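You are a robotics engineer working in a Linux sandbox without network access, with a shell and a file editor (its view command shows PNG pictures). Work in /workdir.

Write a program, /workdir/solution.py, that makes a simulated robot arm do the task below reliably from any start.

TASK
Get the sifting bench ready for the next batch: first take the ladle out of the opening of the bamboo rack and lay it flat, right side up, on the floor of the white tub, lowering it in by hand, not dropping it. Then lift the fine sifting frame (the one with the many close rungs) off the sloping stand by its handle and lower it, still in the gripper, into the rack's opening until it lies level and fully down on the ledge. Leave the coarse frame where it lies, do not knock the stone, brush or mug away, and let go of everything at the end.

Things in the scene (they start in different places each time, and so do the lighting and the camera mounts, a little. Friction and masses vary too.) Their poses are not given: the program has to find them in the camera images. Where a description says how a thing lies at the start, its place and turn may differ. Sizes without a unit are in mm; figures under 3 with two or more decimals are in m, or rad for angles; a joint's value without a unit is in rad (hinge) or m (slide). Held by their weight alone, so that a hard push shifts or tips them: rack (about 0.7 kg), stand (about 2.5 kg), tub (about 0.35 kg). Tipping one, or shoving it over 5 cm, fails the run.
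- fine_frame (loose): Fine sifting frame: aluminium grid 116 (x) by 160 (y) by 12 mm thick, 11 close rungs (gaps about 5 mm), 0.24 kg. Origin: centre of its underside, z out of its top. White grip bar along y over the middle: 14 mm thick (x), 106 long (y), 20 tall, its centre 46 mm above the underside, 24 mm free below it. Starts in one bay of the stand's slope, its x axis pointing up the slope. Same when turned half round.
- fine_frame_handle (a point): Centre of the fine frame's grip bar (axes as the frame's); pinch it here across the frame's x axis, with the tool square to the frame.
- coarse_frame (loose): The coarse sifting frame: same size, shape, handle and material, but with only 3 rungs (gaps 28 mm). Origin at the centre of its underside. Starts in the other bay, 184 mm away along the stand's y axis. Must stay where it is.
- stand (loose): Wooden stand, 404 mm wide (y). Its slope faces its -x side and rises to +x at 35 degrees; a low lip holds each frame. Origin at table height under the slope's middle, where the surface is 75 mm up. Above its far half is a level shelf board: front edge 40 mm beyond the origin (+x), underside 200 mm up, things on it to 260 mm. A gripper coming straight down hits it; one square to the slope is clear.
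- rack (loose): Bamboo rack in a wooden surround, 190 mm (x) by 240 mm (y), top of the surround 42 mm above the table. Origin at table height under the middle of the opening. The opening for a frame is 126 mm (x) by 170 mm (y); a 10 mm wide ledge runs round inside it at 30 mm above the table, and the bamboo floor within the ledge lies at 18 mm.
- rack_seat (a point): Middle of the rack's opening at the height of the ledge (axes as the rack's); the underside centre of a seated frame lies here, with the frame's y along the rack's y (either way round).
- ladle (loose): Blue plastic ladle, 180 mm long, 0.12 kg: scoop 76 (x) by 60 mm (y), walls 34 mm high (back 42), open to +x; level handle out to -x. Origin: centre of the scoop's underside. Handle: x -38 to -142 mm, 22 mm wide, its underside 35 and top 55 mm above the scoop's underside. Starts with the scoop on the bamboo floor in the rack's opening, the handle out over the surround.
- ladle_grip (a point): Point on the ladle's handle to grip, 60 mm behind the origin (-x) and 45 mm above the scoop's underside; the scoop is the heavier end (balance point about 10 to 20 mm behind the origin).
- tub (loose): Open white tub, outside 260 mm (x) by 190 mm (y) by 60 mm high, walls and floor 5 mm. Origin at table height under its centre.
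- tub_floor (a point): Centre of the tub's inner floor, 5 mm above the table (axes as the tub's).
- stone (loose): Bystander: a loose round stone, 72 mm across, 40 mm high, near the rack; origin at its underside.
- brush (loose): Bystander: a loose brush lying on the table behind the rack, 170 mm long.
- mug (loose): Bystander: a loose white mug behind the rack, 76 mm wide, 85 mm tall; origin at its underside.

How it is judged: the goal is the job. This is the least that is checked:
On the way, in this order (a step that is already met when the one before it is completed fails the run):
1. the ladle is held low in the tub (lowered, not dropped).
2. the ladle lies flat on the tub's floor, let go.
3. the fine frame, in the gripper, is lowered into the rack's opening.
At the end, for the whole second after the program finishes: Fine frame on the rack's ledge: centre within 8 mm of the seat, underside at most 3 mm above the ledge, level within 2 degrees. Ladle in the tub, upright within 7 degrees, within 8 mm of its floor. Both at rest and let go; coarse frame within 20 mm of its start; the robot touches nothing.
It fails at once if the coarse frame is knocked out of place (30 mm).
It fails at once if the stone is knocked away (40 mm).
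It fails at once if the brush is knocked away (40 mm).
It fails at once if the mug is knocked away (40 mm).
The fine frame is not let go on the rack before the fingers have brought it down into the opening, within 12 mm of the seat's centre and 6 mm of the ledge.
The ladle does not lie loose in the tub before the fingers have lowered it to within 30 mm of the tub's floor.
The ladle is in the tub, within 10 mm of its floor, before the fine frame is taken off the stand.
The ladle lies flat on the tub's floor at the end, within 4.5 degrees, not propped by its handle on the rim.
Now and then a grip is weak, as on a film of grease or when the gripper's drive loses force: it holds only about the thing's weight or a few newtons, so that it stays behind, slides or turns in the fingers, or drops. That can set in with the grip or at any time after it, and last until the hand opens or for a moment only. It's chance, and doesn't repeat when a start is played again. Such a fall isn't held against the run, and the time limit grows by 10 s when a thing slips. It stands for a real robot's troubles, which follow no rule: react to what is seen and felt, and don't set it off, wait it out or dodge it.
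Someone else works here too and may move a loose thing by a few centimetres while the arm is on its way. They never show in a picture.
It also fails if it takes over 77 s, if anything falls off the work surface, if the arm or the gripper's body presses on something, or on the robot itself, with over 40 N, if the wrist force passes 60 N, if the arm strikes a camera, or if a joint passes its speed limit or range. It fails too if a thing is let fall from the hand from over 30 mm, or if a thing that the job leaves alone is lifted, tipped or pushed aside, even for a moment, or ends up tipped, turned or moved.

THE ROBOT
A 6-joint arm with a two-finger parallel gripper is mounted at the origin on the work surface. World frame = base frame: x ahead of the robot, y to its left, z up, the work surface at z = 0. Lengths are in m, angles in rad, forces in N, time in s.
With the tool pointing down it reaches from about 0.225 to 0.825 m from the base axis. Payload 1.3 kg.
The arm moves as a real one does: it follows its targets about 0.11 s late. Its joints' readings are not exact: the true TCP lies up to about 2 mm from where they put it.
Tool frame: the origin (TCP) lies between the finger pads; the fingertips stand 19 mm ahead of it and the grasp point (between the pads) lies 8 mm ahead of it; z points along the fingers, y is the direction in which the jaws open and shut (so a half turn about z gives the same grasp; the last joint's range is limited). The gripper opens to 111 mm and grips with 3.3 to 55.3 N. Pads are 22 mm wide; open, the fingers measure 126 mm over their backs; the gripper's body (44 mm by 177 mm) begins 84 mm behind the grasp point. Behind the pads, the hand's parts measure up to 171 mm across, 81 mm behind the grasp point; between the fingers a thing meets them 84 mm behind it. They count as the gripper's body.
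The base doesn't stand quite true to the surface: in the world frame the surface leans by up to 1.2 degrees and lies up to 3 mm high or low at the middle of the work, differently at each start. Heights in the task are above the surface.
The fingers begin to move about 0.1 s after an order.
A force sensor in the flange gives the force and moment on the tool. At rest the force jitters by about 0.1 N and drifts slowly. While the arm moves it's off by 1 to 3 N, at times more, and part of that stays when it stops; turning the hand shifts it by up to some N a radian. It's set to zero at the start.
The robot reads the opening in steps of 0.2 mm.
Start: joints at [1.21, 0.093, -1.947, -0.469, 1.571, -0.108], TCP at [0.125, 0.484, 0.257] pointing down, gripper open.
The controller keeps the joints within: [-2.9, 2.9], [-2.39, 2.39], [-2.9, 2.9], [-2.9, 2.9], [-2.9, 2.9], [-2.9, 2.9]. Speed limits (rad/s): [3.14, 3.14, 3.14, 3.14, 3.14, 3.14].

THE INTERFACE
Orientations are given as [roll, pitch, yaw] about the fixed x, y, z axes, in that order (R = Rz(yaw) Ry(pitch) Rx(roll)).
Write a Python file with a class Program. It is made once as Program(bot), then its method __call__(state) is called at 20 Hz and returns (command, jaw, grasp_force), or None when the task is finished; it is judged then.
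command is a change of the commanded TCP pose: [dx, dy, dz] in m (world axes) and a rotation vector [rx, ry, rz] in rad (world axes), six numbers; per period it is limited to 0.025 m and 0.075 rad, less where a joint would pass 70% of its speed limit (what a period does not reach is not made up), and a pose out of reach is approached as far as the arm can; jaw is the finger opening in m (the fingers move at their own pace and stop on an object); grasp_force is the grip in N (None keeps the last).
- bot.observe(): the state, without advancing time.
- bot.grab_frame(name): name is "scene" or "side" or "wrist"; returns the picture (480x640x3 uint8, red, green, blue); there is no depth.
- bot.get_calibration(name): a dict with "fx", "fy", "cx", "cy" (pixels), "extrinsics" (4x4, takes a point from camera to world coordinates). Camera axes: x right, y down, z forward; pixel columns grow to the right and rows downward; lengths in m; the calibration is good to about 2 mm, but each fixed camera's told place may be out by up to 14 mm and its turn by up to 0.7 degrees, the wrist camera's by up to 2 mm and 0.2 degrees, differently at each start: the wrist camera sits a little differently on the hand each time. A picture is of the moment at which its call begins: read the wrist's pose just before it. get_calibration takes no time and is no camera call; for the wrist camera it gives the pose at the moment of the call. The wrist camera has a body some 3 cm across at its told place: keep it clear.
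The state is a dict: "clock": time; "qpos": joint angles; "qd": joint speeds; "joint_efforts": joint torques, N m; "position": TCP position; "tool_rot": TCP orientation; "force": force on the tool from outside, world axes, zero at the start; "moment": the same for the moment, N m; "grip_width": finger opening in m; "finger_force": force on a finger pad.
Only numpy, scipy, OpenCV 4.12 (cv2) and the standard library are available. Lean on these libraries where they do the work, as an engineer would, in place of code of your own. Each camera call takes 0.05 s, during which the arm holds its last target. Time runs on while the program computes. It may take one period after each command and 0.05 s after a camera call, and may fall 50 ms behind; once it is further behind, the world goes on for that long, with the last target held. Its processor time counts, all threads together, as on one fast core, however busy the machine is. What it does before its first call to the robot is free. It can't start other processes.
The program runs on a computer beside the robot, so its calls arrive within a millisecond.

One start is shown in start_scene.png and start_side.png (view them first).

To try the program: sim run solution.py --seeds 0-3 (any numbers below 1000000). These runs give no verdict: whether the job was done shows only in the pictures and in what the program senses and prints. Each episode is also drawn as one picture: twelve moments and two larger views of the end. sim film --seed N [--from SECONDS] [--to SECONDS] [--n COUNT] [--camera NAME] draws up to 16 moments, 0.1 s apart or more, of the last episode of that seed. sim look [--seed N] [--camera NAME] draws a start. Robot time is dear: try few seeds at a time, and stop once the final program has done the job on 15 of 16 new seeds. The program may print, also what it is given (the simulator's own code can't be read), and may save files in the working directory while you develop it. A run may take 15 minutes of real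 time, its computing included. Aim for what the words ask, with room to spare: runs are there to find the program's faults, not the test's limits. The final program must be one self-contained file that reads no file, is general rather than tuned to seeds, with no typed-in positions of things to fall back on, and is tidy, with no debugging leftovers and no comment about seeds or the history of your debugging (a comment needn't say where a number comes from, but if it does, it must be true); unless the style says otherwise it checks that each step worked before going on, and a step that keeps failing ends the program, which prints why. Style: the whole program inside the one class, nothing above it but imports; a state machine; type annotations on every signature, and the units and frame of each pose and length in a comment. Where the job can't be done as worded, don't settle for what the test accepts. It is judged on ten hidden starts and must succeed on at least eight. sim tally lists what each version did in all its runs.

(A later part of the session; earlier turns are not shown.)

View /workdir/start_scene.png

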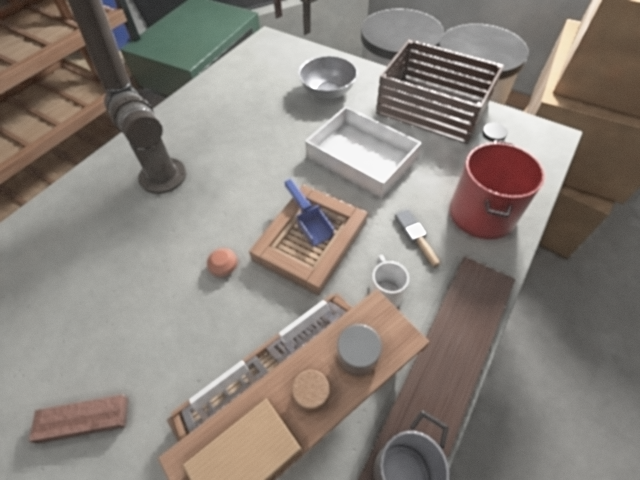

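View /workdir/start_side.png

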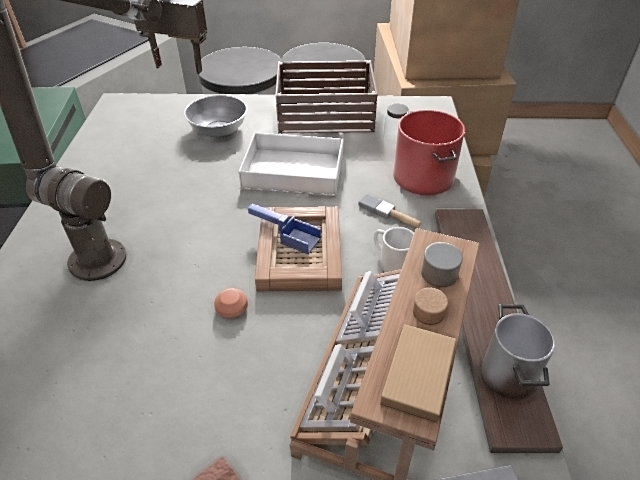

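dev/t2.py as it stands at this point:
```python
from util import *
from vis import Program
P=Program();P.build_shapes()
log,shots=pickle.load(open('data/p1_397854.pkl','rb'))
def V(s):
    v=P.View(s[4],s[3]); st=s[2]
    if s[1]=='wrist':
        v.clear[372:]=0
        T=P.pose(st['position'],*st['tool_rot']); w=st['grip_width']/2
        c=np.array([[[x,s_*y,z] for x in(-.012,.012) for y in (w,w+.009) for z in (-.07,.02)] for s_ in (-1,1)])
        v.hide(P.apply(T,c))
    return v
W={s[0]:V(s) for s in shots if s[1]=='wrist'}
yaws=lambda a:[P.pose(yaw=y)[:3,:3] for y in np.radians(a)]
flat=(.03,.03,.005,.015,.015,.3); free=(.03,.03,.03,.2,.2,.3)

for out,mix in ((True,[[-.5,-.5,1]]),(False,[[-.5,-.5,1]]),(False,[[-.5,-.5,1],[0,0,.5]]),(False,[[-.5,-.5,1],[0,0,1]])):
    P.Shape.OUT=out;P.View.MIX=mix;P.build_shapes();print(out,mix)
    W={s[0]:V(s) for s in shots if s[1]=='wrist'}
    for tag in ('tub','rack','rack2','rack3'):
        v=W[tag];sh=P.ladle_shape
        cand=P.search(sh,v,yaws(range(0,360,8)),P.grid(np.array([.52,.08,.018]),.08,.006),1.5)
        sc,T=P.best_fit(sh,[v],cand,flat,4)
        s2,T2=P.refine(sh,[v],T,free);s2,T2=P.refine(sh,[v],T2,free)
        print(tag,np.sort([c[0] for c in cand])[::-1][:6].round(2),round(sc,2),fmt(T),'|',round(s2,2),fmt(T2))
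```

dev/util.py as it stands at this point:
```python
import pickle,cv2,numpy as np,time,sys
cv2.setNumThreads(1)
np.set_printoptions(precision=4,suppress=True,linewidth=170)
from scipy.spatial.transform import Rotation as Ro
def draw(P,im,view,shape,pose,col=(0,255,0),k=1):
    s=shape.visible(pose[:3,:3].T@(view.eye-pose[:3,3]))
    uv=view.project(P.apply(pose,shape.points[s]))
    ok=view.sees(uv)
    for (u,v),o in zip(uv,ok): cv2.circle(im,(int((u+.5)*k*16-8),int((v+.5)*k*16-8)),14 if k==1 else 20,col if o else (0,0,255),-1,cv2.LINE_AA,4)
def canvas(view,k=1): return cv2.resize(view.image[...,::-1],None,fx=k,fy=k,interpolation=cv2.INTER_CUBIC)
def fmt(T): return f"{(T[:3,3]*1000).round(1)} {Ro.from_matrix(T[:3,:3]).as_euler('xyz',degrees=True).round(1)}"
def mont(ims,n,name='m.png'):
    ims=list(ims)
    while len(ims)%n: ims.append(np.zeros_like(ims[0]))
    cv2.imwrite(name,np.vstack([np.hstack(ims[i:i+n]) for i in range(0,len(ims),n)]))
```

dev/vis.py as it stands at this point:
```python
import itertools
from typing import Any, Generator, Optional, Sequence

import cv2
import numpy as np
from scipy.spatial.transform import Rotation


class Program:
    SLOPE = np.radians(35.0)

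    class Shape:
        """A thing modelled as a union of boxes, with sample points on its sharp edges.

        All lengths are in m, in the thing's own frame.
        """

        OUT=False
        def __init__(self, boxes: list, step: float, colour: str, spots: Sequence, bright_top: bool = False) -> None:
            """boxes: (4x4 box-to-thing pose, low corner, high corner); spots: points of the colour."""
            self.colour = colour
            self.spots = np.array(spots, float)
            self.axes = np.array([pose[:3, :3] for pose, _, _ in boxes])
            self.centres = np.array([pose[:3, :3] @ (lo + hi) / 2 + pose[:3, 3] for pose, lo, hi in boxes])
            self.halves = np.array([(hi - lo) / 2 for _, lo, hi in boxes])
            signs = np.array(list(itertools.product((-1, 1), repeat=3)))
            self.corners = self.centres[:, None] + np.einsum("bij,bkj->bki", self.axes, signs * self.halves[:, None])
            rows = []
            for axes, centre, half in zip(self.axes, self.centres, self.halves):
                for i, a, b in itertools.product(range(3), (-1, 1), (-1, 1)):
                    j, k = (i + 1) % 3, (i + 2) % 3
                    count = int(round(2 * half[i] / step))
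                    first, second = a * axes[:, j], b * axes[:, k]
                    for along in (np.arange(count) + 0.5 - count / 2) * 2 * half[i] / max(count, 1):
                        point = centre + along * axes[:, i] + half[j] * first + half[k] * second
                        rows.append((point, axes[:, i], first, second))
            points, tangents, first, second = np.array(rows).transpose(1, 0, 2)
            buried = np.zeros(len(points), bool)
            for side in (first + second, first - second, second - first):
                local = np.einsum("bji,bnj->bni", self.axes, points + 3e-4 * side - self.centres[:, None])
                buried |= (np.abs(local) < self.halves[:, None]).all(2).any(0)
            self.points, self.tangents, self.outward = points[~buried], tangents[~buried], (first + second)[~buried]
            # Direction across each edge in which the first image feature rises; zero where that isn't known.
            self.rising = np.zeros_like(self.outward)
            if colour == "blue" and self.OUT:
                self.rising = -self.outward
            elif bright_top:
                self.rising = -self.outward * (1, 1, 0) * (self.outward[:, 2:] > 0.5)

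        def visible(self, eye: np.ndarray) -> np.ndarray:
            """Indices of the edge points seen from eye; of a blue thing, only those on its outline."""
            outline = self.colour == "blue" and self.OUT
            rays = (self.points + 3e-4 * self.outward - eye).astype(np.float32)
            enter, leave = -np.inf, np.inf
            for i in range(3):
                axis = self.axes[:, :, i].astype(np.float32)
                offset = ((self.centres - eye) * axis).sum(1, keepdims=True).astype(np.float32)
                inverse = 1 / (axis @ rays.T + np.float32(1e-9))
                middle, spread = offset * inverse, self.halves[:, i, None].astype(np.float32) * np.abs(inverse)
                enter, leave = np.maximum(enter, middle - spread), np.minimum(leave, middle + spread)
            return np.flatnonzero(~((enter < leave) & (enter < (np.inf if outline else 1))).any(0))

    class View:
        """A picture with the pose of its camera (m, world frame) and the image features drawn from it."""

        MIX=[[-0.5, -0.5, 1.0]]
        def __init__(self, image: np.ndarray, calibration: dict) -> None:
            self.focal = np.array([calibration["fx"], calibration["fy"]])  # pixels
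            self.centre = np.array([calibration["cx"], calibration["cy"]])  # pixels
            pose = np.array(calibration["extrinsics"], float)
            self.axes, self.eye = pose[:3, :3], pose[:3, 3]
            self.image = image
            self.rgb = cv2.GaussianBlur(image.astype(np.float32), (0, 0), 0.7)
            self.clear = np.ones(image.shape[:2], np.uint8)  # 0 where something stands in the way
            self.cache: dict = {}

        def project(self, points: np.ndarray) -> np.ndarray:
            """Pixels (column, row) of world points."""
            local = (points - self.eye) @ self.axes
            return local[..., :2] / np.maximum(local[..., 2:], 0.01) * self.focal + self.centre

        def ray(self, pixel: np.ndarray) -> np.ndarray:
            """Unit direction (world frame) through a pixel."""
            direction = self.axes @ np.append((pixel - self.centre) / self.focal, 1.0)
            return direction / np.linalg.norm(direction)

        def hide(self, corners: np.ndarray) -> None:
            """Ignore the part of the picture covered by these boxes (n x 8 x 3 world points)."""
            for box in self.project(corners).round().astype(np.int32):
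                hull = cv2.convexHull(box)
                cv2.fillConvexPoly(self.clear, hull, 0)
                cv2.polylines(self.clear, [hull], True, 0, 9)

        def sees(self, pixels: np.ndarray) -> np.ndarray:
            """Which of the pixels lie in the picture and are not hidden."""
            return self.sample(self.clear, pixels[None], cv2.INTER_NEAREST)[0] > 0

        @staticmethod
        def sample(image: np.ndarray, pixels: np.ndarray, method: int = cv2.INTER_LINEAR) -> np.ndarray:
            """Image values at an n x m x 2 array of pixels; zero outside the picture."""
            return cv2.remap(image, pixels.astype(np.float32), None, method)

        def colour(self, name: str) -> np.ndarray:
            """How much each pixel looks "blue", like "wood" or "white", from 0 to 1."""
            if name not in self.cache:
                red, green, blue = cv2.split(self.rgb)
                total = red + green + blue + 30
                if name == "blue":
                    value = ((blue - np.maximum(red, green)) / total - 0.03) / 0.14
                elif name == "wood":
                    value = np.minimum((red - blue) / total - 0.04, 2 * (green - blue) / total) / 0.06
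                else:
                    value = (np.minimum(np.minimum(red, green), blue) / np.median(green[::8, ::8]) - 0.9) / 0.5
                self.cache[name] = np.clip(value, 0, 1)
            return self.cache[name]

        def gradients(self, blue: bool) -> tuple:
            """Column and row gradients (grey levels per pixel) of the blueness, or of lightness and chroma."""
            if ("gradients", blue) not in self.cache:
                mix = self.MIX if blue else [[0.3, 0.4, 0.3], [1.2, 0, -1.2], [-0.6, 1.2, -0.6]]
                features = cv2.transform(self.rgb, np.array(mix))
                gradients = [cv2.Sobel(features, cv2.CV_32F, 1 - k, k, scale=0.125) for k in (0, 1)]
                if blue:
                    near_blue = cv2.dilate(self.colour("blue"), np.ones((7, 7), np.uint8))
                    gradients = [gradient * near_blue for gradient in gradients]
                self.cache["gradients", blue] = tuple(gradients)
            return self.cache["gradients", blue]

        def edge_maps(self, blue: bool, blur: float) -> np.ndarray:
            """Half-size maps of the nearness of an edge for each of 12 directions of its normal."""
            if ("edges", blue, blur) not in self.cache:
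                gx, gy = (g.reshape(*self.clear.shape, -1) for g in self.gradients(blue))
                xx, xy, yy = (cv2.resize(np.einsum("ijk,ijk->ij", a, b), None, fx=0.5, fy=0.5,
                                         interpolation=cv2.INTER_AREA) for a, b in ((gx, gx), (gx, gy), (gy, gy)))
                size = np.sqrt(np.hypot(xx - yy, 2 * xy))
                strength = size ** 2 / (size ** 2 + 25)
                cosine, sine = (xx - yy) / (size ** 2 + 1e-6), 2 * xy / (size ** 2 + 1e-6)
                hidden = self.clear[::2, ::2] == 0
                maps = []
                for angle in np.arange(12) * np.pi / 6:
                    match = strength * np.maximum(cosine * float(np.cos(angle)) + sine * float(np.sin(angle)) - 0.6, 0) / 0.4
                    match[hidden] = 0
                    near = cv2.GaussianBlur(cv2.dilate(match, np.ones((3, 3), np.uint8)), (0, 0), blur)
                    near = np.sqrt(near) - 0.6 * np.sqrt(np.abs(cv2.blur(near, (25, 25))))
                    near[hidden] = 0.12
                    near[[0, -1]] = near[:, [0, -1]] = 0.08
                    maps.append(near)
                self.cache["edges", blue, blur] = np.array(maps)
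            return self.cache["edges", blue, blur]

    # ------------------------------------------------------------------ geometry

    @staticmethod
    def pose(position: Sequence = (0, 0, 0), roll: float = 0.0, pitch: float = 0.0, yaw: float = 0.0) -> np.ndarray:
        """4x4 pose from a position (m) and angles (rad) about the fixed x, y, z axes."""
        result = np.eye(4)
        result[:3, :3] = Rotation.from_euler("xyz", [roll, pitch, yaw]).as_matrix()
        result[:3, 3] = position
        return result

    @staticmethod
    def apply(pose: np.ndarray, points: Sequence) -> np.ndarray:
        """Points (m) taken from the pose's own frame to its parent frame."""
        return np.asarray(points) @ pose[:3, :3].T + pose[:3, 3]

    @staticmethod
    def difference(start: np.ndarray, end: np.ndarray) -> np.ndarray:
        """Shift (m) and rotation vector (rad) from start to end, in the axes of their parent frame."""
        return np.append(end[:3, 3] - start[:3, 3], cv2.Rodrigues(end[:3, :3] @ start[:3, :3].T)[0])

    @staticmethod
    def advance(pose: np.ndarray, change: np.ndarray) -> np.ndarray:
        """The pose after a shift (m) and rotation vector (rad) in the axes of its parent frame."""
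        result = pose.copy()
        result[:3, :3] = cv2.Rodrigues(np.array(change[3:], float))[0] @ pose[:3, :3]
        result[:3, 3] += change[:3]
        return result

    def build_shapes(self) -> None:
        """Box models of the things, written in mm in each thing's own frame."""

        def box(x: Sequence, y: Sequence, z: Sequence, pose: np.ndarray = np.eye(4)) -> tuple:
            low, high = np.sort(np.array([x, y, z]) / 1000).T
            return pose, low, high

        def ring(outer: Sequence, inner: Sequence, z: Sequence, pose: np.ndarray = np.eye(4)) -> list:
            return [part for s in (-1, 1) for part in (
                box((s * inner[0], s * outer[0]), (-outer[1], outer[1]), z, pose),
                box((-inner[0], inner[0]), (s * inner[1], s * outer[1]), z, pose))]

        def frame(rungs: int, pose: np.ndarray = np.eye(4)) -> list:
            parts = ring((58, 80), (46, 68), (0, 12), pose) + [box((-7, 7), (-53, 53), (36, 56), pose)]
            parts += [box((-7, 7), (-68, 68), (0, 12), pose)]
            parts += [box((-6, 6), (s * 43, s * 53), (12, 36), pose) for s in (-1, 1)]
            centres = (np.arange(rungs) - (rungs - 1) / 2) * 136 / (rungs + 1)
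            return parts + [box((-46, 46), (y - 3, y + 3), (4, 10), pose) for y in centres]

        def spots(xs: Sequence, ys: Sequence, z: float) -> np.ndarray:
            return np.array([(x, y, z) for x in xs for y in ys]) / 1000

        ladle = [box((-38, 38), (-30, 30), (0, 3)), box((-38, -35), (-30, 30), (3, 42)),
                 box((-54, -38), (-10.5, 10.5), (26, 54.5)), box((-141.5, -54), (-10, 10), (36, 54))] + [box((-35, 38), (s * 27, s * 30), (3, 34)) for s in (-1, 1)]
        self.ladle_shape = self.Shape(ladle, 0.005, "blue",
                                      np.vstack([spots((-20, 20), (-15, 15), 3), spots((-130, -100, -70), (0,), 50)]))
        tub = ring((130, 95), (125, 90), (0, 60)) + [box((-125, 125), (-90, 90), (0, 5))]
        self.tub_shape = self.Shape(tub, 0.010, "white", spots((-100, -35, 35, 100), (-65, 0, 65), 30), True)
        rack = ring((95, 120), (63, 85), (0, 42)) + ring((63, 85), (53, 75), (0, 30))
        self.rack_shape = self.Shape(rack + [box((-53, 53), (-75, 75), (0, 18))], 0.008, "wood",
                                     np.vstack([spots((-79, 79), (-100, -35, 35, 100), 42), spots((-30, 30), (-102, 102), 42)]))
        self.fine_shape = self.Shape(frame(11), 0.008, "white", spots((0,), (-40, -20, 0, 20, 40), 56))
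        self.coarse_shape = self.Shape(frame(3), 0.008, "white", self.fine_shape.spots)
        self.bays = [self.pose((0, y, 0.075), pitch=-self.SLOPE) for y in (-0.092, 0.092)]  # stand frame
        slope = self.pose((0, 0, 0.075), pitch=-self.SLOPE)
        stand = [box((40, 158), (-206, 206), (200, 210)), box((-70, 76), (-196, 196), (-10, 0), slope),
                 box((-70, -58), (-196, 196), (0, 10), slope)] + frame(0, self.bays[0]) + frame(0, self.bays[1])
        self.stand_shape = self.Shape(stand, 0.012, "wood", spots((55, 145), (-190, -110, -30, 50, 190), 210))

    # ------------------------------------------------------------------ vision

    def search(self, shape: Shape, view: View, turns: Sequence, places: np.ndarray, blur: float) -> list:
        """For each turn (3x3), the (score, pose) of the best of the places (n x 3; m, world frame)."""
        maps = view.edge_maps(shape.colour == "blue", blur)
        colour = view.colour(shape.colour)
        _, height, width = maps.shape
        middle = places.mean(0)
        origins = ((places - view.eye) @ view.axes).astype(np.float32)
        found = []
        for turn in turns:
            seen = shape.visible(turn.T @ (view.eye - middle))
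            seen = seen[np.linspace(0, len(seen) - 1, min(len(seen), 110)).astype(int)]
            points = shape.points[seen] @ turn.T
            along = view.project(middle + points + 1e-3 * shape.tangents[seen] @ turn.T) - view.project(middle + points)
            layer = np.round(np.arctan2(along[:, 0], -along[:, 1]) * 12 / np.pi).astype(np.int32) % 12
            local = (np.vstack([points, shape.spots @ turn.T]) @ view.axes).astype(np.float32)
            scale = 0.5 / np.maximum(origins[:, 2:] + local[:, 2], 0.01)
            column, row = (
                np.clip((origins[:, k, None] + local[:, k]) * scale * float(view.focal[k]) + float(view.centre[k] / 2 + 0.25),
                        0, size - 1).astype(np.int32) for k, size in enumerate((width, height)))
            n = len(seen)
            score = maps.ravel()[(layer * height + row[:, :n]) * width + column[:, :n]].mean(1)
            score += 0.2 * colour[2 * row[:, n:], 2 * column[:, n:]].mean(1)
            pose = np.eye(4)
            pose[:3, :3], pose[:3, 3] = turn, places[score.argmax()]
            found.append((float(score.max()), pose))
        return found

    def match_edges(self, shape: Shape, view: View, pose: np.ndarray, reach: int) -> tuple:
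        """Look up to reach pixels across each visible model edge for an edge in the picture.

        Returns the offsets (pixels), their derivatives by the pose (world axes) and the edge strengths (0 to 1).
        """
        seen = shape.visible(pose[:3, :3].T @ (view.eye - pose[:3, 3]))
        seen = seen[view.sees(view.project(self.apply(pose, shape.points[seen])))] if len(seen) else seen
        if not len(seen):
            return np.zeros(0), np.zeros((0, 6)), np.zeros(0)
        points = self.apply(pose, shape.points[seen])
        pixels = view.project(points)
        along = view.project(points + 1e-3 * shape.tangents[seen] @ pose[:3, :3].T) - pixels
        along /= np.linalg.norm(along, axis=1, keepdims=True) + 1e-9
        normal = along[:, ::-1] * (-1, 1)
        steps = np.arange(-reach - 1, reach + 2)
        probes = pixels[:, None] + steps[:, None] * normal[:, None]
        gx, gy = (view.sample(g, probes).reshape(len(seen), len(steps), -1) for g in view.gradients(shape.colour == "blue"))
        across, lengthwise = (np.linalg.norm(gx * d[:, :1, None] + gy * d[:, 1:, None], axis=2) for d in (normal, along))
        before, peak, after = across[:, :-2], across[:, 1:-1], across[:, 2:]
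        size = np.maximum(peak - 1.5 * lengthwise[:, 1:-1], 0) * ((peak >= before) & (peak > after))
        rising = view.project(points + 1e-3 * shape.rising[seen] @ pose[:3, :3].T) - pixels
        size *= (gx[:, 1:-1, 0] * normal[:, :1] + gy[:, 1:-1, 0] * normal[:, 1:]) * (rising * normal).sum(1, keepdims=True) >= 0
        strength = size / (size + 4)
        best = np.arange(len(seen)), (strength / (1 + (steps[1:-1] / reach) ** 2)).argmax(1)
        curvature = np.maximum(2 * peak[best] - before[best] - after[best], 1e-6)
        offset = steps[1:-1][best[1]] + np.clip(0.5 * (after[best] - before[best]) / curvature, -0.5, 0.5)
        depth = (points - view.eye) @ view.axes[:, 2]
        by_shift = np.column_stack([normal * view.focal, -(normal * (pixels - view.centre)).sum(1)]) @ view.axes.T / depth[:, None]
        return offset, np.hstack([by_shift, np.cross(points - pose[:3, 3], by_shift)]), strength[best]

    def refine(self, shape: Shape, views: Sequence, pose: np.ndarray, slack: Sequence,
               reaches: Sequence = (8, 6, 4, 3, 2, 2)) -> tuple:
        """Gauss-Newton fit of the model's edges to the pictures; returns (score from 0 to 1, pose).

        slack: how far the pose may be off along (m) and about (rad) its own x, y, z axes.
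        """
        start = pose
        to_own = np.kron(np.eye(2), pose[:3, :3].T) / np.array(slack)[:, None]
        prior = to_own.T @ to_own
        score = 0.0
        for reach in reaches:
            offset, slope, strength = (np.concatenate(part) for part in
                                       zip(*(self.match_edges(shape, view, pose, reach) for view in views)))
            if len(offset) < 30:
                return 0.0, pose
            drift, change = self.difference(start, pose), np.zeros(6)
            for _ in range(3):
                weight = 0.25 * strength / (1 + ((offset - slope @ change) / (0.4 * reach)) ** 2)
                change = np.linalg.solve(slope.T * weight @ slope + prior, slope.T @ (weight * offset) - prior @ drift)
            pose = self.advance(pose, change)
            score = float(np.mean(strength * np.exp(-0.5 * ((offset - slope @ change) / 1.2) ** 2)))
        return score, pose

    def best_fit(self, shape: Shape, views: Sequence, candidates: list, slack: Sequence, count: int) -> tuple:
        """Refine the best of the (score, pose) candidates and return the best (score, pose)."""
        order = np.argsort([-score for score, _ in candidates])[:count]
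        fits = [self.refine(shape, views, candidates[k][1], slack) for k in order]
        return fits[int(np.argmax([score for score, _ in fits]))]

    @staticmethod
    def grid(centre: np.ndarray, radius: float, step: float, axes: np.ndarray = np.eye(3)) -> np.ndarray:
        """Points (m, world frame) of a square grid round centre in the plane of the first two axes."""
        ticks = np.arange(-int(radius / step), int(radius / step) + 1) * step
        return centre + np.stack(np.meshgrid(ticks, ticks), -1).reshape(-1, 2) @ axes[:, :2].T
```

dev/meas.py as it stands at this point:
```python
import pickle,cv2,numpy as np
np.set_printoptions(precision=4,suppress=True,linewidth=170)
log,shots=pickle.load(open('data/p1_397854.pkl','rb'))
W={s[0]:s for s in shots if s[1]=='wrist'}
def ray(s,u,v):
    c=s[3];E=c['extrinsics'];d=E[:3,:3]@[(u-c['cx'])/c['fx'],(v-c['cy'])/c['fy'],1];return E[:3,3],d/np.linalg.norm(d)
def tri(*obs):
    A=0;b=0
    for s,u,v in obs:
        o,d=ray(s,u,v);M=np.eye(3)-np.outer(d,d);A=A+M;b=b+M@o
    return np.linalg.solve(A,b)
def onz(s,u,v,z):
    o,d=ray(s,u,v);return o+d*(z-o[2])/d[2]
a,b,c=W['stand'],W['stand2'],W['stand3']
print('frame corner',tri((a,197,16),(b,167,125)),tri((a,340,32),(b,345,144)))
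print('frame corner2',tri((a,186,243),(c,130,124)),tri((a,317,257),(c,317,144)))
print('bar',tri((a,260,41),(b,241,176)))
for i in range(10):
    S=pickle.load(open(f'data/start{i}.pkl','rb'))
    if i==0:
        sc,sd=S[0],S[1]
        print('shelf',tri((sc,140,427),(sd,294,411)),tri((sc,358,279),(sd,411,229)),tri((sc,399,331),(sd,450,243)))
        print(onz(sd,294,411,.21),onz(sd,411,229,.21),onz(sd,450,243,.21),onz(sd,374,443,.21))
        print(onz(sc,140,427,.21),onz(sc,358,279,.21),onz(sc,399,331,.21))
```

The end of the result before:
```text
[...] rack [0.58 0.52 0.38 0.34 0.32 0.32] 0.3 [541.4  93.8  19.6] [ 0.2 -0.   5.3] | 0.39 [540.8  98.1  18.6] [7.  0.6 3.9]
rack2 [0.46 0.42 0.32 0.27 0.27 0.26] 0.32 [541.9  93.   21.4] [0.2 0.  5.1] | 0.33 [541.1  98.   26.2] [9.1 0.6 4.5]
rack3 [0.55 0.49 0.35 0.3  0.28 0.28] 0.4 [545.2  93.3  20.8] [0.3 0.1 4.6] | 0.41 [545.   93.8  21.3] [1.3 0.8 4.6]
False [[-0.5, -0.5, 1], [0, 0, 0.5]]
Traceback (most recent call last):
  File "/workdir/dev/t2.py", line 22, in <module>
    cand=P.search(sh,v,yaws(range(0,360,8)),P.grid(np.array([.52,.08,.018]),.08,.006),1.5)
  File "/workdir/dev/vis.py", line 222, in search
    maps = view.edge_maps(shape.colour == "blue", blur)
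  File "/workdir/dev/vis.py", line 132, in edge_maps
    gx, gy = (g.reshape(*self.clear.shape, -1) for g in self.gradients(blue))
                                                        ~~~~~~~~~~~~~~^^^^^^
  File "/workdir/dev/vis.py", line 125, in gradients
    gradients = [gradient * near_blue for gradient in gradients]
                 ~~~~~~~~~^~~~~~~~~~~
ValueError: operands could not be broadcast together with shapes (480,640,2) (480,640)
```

```bash
cd /workdir; sed -i 's/gradients = \[gradient \* near_blue for/gradients = [np.atleast_3d(gradient) * near_blue[..., None] for/' dev/vis.py; OMP_NUM_THREADS=1 python3 dev/t2.py | tail -10
```

```text
False [[-0.5, -0.5, 1], [0, 0, 0.5]]
tub [0.54 0.48 0.39 0.37 0.36 0.35] 0.44 [541.7  90.1  19.2] [-0.1 -0.1  5. ] | 0.45 [541.7  90.4  19.9] [-0.4 -0.1  5. ]
rack [0.61 0.56 0.39 0.36 0.35 0.33] 0.45 [541.4  94.   19.1] [0.3 0.  4.4] | 0.5 [541.8  98.6  13.2] [ 5.5 -1.5  3.4]
rack2 [0.51 0.47 0.35 0.3  0.29 0.29] 0.43 [542.   93.2  21.2] [ 0.2 -0.2  4.9] | 0.39 [541.9 100.   14.8] [8.5 0.1 3.6]
rack3 [0.59 0.52 0.37 0.32 0.31 0.29] 0.46 [545.2  93.1  20.9] [-0.4  0.   4.8] | 0.49 [545.3  92.   21.3] [-2.2 -0.   4.9]
False [[-0.5, -0.5, 1], [0, 0, 1]]
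tub [0.56 0.51 0.42 0.39 0.37 0.37] 0.48 [541.6  90.2  19.6] [-0.3 -0.1  4.9] | 0.5 [541.4  90.8  22.3] [-1.9  0.1  4.7]
rack [0.63 0.58 0.39 0.39 0.38 0.35] 0.52 [541.5  93.9  19.3] [0.  0.  4.5] | 0.54 [541.7  98.5  14.2] [ 5.9 -0.6  4. ]
rack2 [0.54 0.48 0.37 0.34 0.31 0.31] 0.47 [541.9  93.2  21.3] [ 0.2 -0.1  4.8] | 0.45 [541.8  96.1  18.2] [ 3.8 -0.   4.5]
rack3 [0.61 0.55 0.38 0.33 0.32 0.32] 0.49 [545.2  93.4  20.6] [ 0.  -0.1  5.1] | 0.52 [545.3  91.9  21.3] [-2.5  0.1  5. ]
```

```bash
cd /workdir; python3 - <<'E'
s=open('dev/vis.py').read()
s=s.replace('''            outline = self.colour == "blue" and self.OUT
''','').replace("(np.inf if outline else 1)","1").replace("        OUT=False\n","").replace("        MIX=[[-0.5, -0.5, 1.0]]\n","").replace("self.MIX if","[[-0.5, -0.5, 1.0], [0, 0, 1.0]] if")
s=s.replace('''            if colour == "blue" and self.OUT:
                self.rising = -self.outward
            elif bright_top:''','''            if bright_top:''')
open('dev/vis.py','w').write(s)
E
cat > dev/t3.py <<'E'
from util import *
from vis import Program
P=Program();P.build_shapes()
flat=(.03,.03,.01,.015,.015,.3)
ims=[]
def scan(sh,v,span):
    cand=[]
    col=cv2.blur(v.colour(sh.colour),(25,25))
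    for tile in P.grid(np.array([.5,0,0]),.65,.2):
        r=np.hypot(*tile[:2])
        if not .2<r<.9: continue
        pl=P.grid(tile,.1,.0099)
        heading=np.arctan2(tile[1],tile[0])
        mid=P.apply(P.pose(yaw=heading),sh.spots.mean(0))
        c=v.sample(col,v.project(pl+mid)[None])[0]
        pl=pl[c>.3]
        if len(pl): cand+=P.search(sh,v,[P.pose(yaw=heading+y)[:3,:3] for y in np.radians(np.arange(-span,span,5))],pl,1.2)
    return cand
for i in range(10):
    S=pickle.load(open(f'data/start{i}.pkl','rb'))
    for s in S[:2]:
        v=P.View(s[4],s[3]); im=canvas(v)
        for n,sh,span in (('tub',P.tub_shape,90),('stand',P.stand_shape,60),('rack',P.rack_shape,90)):
            t=time.process_time()
            cand=scan(sh,v,span); sc,T=P.best_fit(sh,[v],cand,flat,4)
            b=max(cand,key=lambda c:c[0])
            other=max([c[0] for c in cand if np.linalg.norm(c[1][:3,3]-T[:3,3])>.06 or abs(c[1][:3,0]@T[:3,0])<.9]+[0])
            print(i,s[1],n,round(b[0],2),round(other,2),round(sc,2),fmt(T),round(time.process_time()-t,2))
            draw(P,im,v,sh,T)
        ims.append(im)
mont(ims[:12],4)
E
OMP_NUM_THREADS=1 python3 dev/t3.py | sort -k3,3 -s
```

View /workdir/m.png

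```text
0 scene rack 0.49 0.41 0.36 [534.9  52.1  14.7] [  0.6   0.3 -11.4] 0.16
0 side rack 0.53 0.46 0.44 [532.9  52.9  -0.6] [ 0.3  0.2 -9.7] 0.18
1 scene rack 0.59 0.47 0.48 [486.1  79.3  -6.2] [ 0.2  0.1 -5.7] 0.19
1 side rack 0.56 0.5 0.6 [485.   79.9 -14.6] [-0.1  0.6 -5.9] 0.19
2 scene rack 0.57 0.43 0.57 [462.  108.7   1.7] [ 0.7 -0.1 -9. ] 0.18
2 side rack 0.6 0.46 0.5 [471.9  73.7   0.1] [ 0.8 -0.1 -7.7] 0.19
3 scene rack 0.47 0.47 0.41 [487.7 -20.8  -8.3] [-0.1 -0.6  0.2] 0.18
3 side rack 0.44 0.44 0.5 [494.5 681.5   1.9] [-0.1  0.  95.2] 0.14
4 scene rack 0.53 0.45 0.34 [462.9  86.8   8.9] [ 0.   0.3 -9.9] 0.15
4 side rack 0.49 0.44 0.39 [466.7  76.1   6.4] [ 0.1  0.1 -8.1] 0.15
5 scene rack 0.47 0.47 0.36 [541.9 607.9  -6.4] [ 0.5  0.9 94.8] 0.2
5 side rack 0.54 0.53 0.43 [496.   15.    2.9] [ 0.9 -0.1 -4.7] 0.18
6 scene rack 0.45 0.41 0.36 [483.6  67.6   5.6] [ 0.4  0.4 11.2] 0.15
6 side rack 0.54 0.5 0.42 [490.7  76.3  -4.3] [-0.7 -0.1  9.7] 0.18
7 scene rack 0.46 0.44 0.39 [435.  59.   6.] [ 0.3 -0.1 -6. ] 0.17
7 side rack 0.45 0.38 0.33 [ 570.6 -277.2   13.7] [  0.2   0.4 -22.1] 0.15
8 scene rack 0.43 0.42 0.41 [483.8  77.6  -1.9] [ 0.  -0.5  6.2] 0.17
8 side rack 0.47 0.43 0.32 [ 701.2 -328.    -6.4] [ -0.3  -0.2 -22.4] 0.16
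9 scene rack 0.54 0.45 0.55 [467.6  66.4   3.5] [-0.3  0.3 -2.1] 0.18
9 side rack 0.46 0.46 0.43 [464.1 109.1  -6. ] [-0.2  0.2 -1.7] 0.16
0 scene stand 0.64 0.44 0.42 [ 538.7 -282.5    9.7] [ -0.1   0.5 -24. ] 0.13
0 side stand 0.64 0.49 0.5 [ 539.5 -283.5   -0.7] [ -0.4   0.5 -23.7] 0.22
1 scene stand 0.62 0.37 0.45 [ 598.5 -285.9    2.1] [ -0.1   0.1 -17.1] 0.16
1 side stand 0.64 0.4 0.5 [ 587.7 -290.9   -4.7] [ -0.5   1.7 -17.4] 0.19
2 scene stand 0.63 0.47 0.45 [ 539.2 -272.9   -8.5] [ -0.2   0.3 -32.5] 0.15
2 side stand 0.64 0.46 0.46 [ 555.9 -275.6   -3.4] [  0.   -0.1 -32.3] 0.21
3 scene stand 0.66 0.45 0.48 [ 601.1 -263.8  -10.4] [  0.1  -0.6 -27.4] 0.15
3 side stand 0.58 0.42 0.49 [ 608.2 -267.5   -8. ] [ -0.6  -0.9 -27.8] 0.18
4 scene stand 0.66 0.48 0.48 [ 570.7 -262.1    8.1] [  0.3   0.5 -32.3] 0.16
4 side stand 0.64 0.49 0.48 [ 573.8 -265.6   -1.4] [  0.1   0.5 -32.1] 0.19
5 scene stand 0.64 0.45 0.48 [ 508.5 -332.6   -5.4] [  0.1   0.2 -37.4] 0.17
5 side stand 0.64 0.46 0.52 [ 501.3 -329.2   -0.8] [ -0.3   0.9 -37. ] 0.18
6 scene stand 0.58 0.43 0.48 [ 617.8 -295.     8.7] [-0.  -0.  -9.3] 0.12
6 side stand 0.65 0.46 0.6 [ 616.1 -294.9    9.5] [ -1.1  -0.3 -10. ] 0.2
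7 scene stand 0.61 0.37 0.42 [ 514.2 -274.2   -6.4] [  0.2   0.3 -22.4] 0.13
7 side stand 0.61 0.39 0.5 [ 517.8 -278.3    0.2] [ -0.2  -0.  -21.9] 0.15
8 scene stand 0.6 0.42 0.48 [ 616.9 -294.8   -7.5] [  0.2  -0.2 -22.6] 0.13
8 side stand 0.62 0.39 0.47 [ 602.9 -300.5   -6.9] [  0.1   0.  -23. ] 0.15
9 scene stand 0.61 0.44 0.51 [ 571.3 -271.6    0.2] [  0.1   0.6 -24. ] 0.16
9 side stand 0.58 0.43 0.53 [ 569.2 -271.5   -4.7] [ -1.2   1.3 -23. ] 0.17
0 scene tub 0.64 0.52 0.42 [425.  435.1  11.7] [ 0.9  0.5 -6.7] 0.44
0 side tub 0.67 0.56 0.49 [425.6 429.7   3.7] [ 0.5  0.6 -6.2] 0.41
1 scene tub 0.68 0.52 0.49 [433.  341.9   0.5] [0.2 0.2 3.7] 0.39
1 side tub 0.69 0.52 0.54 [433.4 337.1  -5.7] [-0.2  0.5  3.2] 0.39
2 scene tub 0.62 0.51 0.42 [487.1 398.9   6.2] [ 1.   0.2 -4.3] 0.42
2 side tub 0.63 0.57 0.55 [502.5 401.    3. ] [ 0.6 -0.2 -4.8] 0.38
3 scene tub 0.63 0.52 0.38 [454.3 408.6  -5. ] [ 0.1 -0.1  4.1] 0.4
3 side tub 0.6 0.46 0.45 [465.3 413.9 -10.7] [ 1.2 -0.4  3.2] 0.35
4 scene tub 0.64 0.5 0.42 [538.2 405.3   5.1] [ 0.5  0.8 -0.1] 0.43
4 side tub 0.65 0.57 0.53 [541.7 401.2  -0.4] [ 0.3  0.5 -0.1] 0.47
5 scene tub 0.64 0.44 0.47 [491.2 356.9   2.9] [ 0.9  0.1 -3.3] 0.36
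5 side tub 0.63 0.56 0.55 [489.5 367.3  10. ] [ 1.   0.1 -3.6] 0.38
6 scene tub 0.63 0.52 0.43 [427.1 404.1   3.1] [ 0.6  0.4 -3.4] 0.45
6 side tub 0.62 0.5 0.56 [439.5 412.    1.5] [ 0.2  0.4 -4.4] 0.38
7 scene tub 0.63 0.53 0.41 [547.7 411.5   7.5] [ 0.8  0.4 -2.2] 0.43
7 side tub 0.65 0.6 0.57 [541.9 416.8   5.4] [ 0.9 -0.2 -2. ] 0.44
8 scene tub 0.65 0.54 0.41 [433.1 398.4  -8.7] [-0.   0.2 -2.7] 0.42
8 side tub 0.67 0.57 0.53 [416.1 395.6  -6.3] [-0.2  0.5 -3.1] 0.43
9 scene tub 0.62 0.44 0.43 [424.8 430.6   2.8] [ 0.5  0.3 -2.4] 0.38
9 side tub 0.63 0.53 0.55 [420.2 432.   -3.4] [ 0.2  0.6 -2.4] 0.34
```

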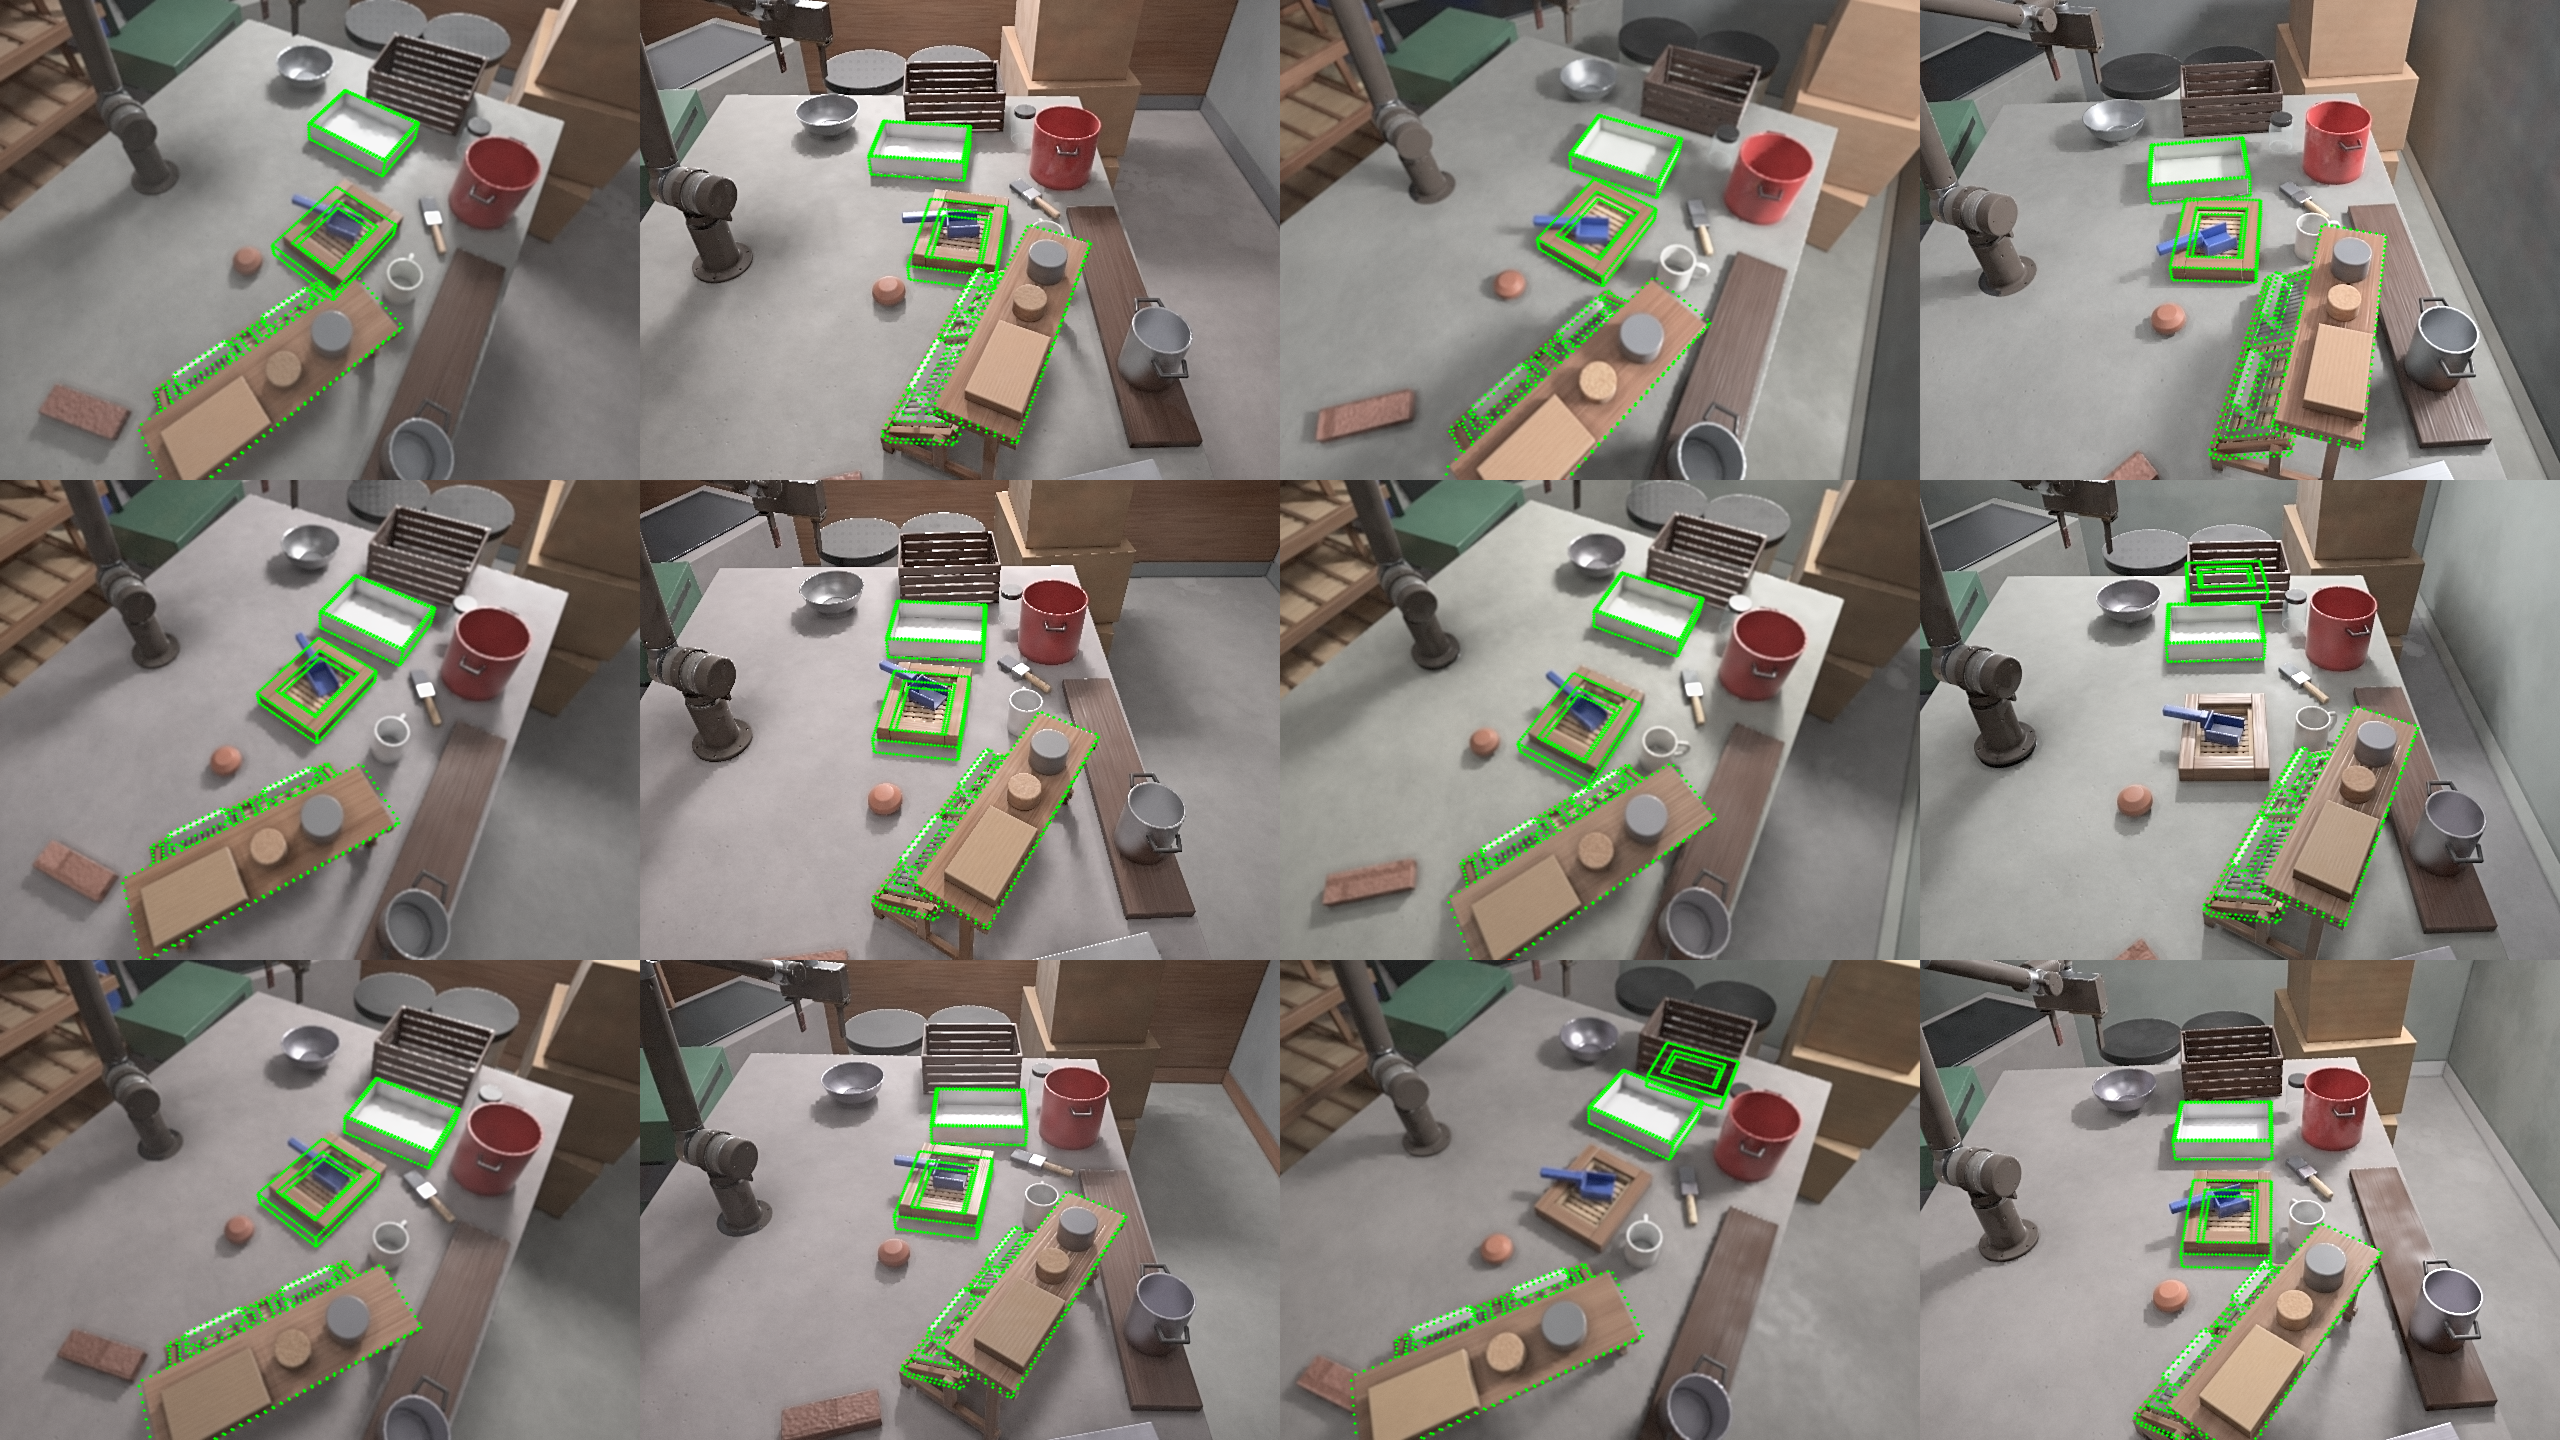

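```bash
cd /workdir; cat > dev/v2.py <<'E'
from util import *
log,shots=pickle.load(open('data/p1_397854.pkl','rb'))
p0=np.array([.125,.484,.257])-log[0][1]
last=None
for st,p,R in log:
    if last is not None and np.allclose(p,last) and st['clock']>4: print(round(st['clock'],2),((st['position']-p-p0)*1000).round(1),st['qd'].round(3),st['force'].round(1))
    elif last is not None and np.linalg.norm(p-last)<.001: print('-')
    last=p
E
python3 dev/v2.py
```

```text
-
-
-
-
-
-
-
-
-
-
-
-
-
-
-
-
-
-
-
-
-
-
-
4.45 [ 0.9 -0.1  0.9] [-0.109 -0.01  -0.012  0.01   0.091 -0.095] [ 6.5 -6.   0.1]
4.5 [ 0.9 -1.7  0.8] [-0.053  0.017  0.018 -0.014 -0.055 -0.044] [ 5.8 -6.6  0.3]
4.55 [ 0.7 -3.2  0.9] [ 0.002 -0.012 -0.011  0.007 -0.126 -0.027] [ 5.8 -6.1  0.2]
4.6 [ 0.7 -3.1  0.7] [-0.001  0.003 -0.01   0.007  0.135 -0.006] [ 6.2 -6.2  0.4]
4.65 [ 0.5 -1.6  0.4] [ 0.01  -0.002 -0.009 -0.004  0.135 -0.006] [ 5.7 -6.5  0. ]
4.7 [ 0.6 -0.   0.3] [ 0.016 -0.002 -0.005  0.001  0.053  0.002] [ 5.6 -6.   0.5]
4.75 [ 0.4 -0.3  0.2] [ 0.026  0.001 -0.001  0.002 -0.066 -0.004] [ 5.5 -6.9  0.6]
4.8 [0.3 0.2 0.1] [ 0.015 -0.002 -0.006  0.004  0.037 -0.003] [ 5.7 -6.5 -0. ]
4.85 [0.2 1.1 0.2] [ 0.011 -0.012 -0.002 -0.006  0.067  0.001] [ 5.6 -6.9 -0. ]
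4.9 [0.3 1.4 0.5] [ 0.022 -0.009  0.001  0.    -0.031  0.002] [ 5.8 -6.6  0.3]
5.9 [1.  3.3 8. ] [-0.007  0.148 -0.135 -0.269  0.003 -0.005] [ 5.6 -7.2  0.5]
5.95 [0.4 3.2 5.2] [-0.012  0.097 -0.068 -0.161  0.    -0.002] [ 6.2 -6.4  0.3]
6.0 [0.3 2.8 3.8] [-0.02   0.054 -0.023 -0.083  0.001 -0.001] [ 6.1 -6.   0.6]
6.05 [0.5 2.4 3.1] [-0.017  0.034 -0.004 -0.04   0.001 -0.001] [ 5.6 -6.2  0.6]
6.1 [0.5 1.9 2.7] [-0.021  0.024 -0.003 -0.014 -0.005 -0.   ] [ 5.8 -5.8  0.5]
6.15 [0.5 1.5 2.2] [-0.016  0.018 -0.004 -0.003 -0.001  0.001] [ 5.8 -6.2  0.4]
6.2 [0.4 1.2 1.8] [-0.013  0.014 -0.001 -0.002  0.     0.003] [ 5.8 -6.2  0.5]
6.25 [0.4 0.9 1.5] [-0.012  0.012  0.     0.001  0.001 -0.001] [ 5.6 -6.3  0.4]
6.3 [0.3 0.6 1.3] [-0.01   0.01  -0.     0.001  0.001  0.001] [ 5.6 -6.4  0.4]
6.35 [0.3 0.4 1.1] [-0.008  0.007 -0.001  0.001 -0.     0.001] [ 5.8 -6.1  0.6]
-
-
-
-
-
-
-
-
8.25 [-3.8 -1.3 -3. ] [-0.001  0.01   0.045  0.048  0.001 -0.218] [-2.  -0.2  0.5]
8.3 [-3.4 -1.3 -2.8] [-0.001  0.008  0.042  0.038  0.005 -0.108] [-1.9  0.1  0.2]
8.35 [-2.7 -1.3 -2.2] [ 0.001 -0.     0.039  0.018  0.004 -0.04 ] [-2.5 -0.3  0.7]
8.4 [-2.  -1.3 -1.6] [ 0.    -0.     0.034  0.012  0.006 -0.007] [-2.2  0.1  0.5]
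8.45 [-1.5 -1.4 -1.1] [ 0.002 -0.     0.024  0.013  0.003 -0.   ] [-2.3  0.3  0.6]
8.5 [-1.2 -1.4 -0.8] [ 0.    -0.     0.018  0.009  0.003 -0.   ] [-1.9  0.4  0.2]
8.55 [-0.9 -1.4 -0.5] [-0.001  0.001  0.014  0.005  0.003  0.   ] [-2.1  0.3  0.1]
8.6 [-0.7 -1.4 -0.3] [-0.     0.002  0.01   0.006  0.     0.009] [-2.   0.1  0.2]
8.65 [-0.5 -1.6 -0.1] [ 0.011 -0.001  0.01   0.003 -0.056  0.017] [-2.  -0.2 -0.1]
8.7 [-0.4 -1.7 -0. ] [ 0.006  0.001  0.007  0.002 -0.016  0.006] [-2.1  0.2  0.2]
-
-
10.6 [-2.7  0.1 -0.5] [-0.143  0.055  0.042 -0.1    0.081 -0.004] [ 1.1 -0.3  0.4]
10.65 [-3.3 -3.1 -0. ] [-0.038  0.036  0.032 -0.047 -0.011 -0.01 ] [ 0.2 -2.   0.5]
10.7 [-2.2 -2.3  0.3] [ 0.041  0.013  0.011 -0.026  0.061  0.006] [ 1.3 -0.   0.6]
10.75 [-1.2 -1.1  0.4] [ 0.046  0.012  0.008 -0.013  0.024  0.009] [ 0.2 -0.3  0.5]
10.8 [-0.4  0.1  0.4] [ 0.046  0.006  0.004 -0.005  0.013 -0.001] [ 0.  -0.5  0.2]
10.85 [0.3 1.2 0.4] [ 0.047  0.005  0.002 -0.002  0.009 -0.003] [ 0.2 -0.3 -0. ]
10.9 [1.  2.4 0.4] [ 0.006  0.001 -0.001 -0.006  0.089  0.008] [1.2 0.5 0.1]
10.95 [0.7 1.6 0.5] [-0.035  0.006  0.006  0.002  0.006 -0.005] [ 0.6 -0.6 -0.2]
11.0 [0.4 1.1 0.4] [-0.011  0.001 -0.001  0.001  0.004  0.006] [ 0.7 -0.3 -0.5]
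11.05 [0.5 1.1 0.4] [ 0.004  0.004  0.001 -0.002  0.022 -0.003] [ 0.7 -0.1 -0.2]
-
-
12.2 [-2.  -1.2  2.1] [ 0.097  0.112  0.042 -0.077 -0.006  0.082] [ 0.7 -0.6  0.3]
12.25 [-0.6  0.3  1. ] [ 0.048  0.061  0.027 -0.047 -0.082  0.047] [0.7 0.8 0.1]
12.3 [-0.1  0.4  0.6] [ 0.007  0.022  0.015 -0.026 -0.04   0.019] [ 0.1  0.3 -0. ]
12.35 [0.1 0.2 0.6] [ 0.003  0.005  0.007 -0.012 -0.008  0.009] [0.4 0.2 0.2]
12.4 [0.2 0.2 0.7] [-0.001  0.001  0.002 -0.005 -0.005  0.003] [-0.   0.2  0.4]
12.45 [0.2 0.2 0.7] [ 0.003  0.001  0.001  0.    -0.001  0.002] [0.1 0.  0.4]
12.5 [0.2 0.2 0.7] [ 0.002  0.002  0.001  0.003 -0.002 -0.001] [0.4 0.1 0.5]
12.55 [0.2 0.2 0.8] [-0.    -0.002  0.001  0.    -0.002  0.002] [0.2 0.1 0.4]
12.6 [0.2 0.2 0.7] [ 0.     0.    -0.003 -0.    -0.001 -0.001] [0.5 0.1 0.4]
12.65 [0.2 0.2 0.7] [ 0.    -0.001  0.     0.    -0.001 -0.   ] [0.4 0.2 0.4]
13.75 [-1.7  0.5  0.5] [-0.09   0.034  0.093  0.111  0.17  -0.139] [ 0.2 -0.7  0.2]
13.8 [-1.4 -0.7  0.6] [-0.047  0.014  0.051  0.066  0.075 -0.108] [ 0.5 -0.   0.5]
13.85 [-1.5 -1.4  0.5] [-0.016  0.007  0.016  0.028  0.042 -0.033] [-0.1  0.8  0.4]
13.9 [-1.3 -1.3  0.5] [ 0.015 -0.005  0.008  0.013 -0.022 -0.002] [-0.7  0.9  0.8]
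13.95 [-1.2 -1.3  0.5] [-0.001  0.     0.005  0.008  0.009 -0.015] [-1.3  1.   0.8]
14.0 [-1.2 -1.3  0.5] [-0.003 -0.001  0.001  0.008  0.013 -0.001] [-1.   1.1  0.9]
14.05 [-1.2 -1.3  0.5] [ 0.002 -0.     0.002  0.005 -0.002  0.002] [-1.4  1.2  0.8]
14.1 [-1.1 -1.3  0.5] [-0.     0.001  0.001  0.005  0.003 -0.003] [-1.4  1.2  1.1]
14.15 [-1.1 -1.3  0.5] [-0.001  0.002  0.001  0.004  0.005  0.001] [-1.4  1.3  0.8]
14.2 [-1.1 -1.3  0.5] [-0.002 -0.     0.     0.002  0.003 -0.   ] [-1.3  1.2  0.8]
```

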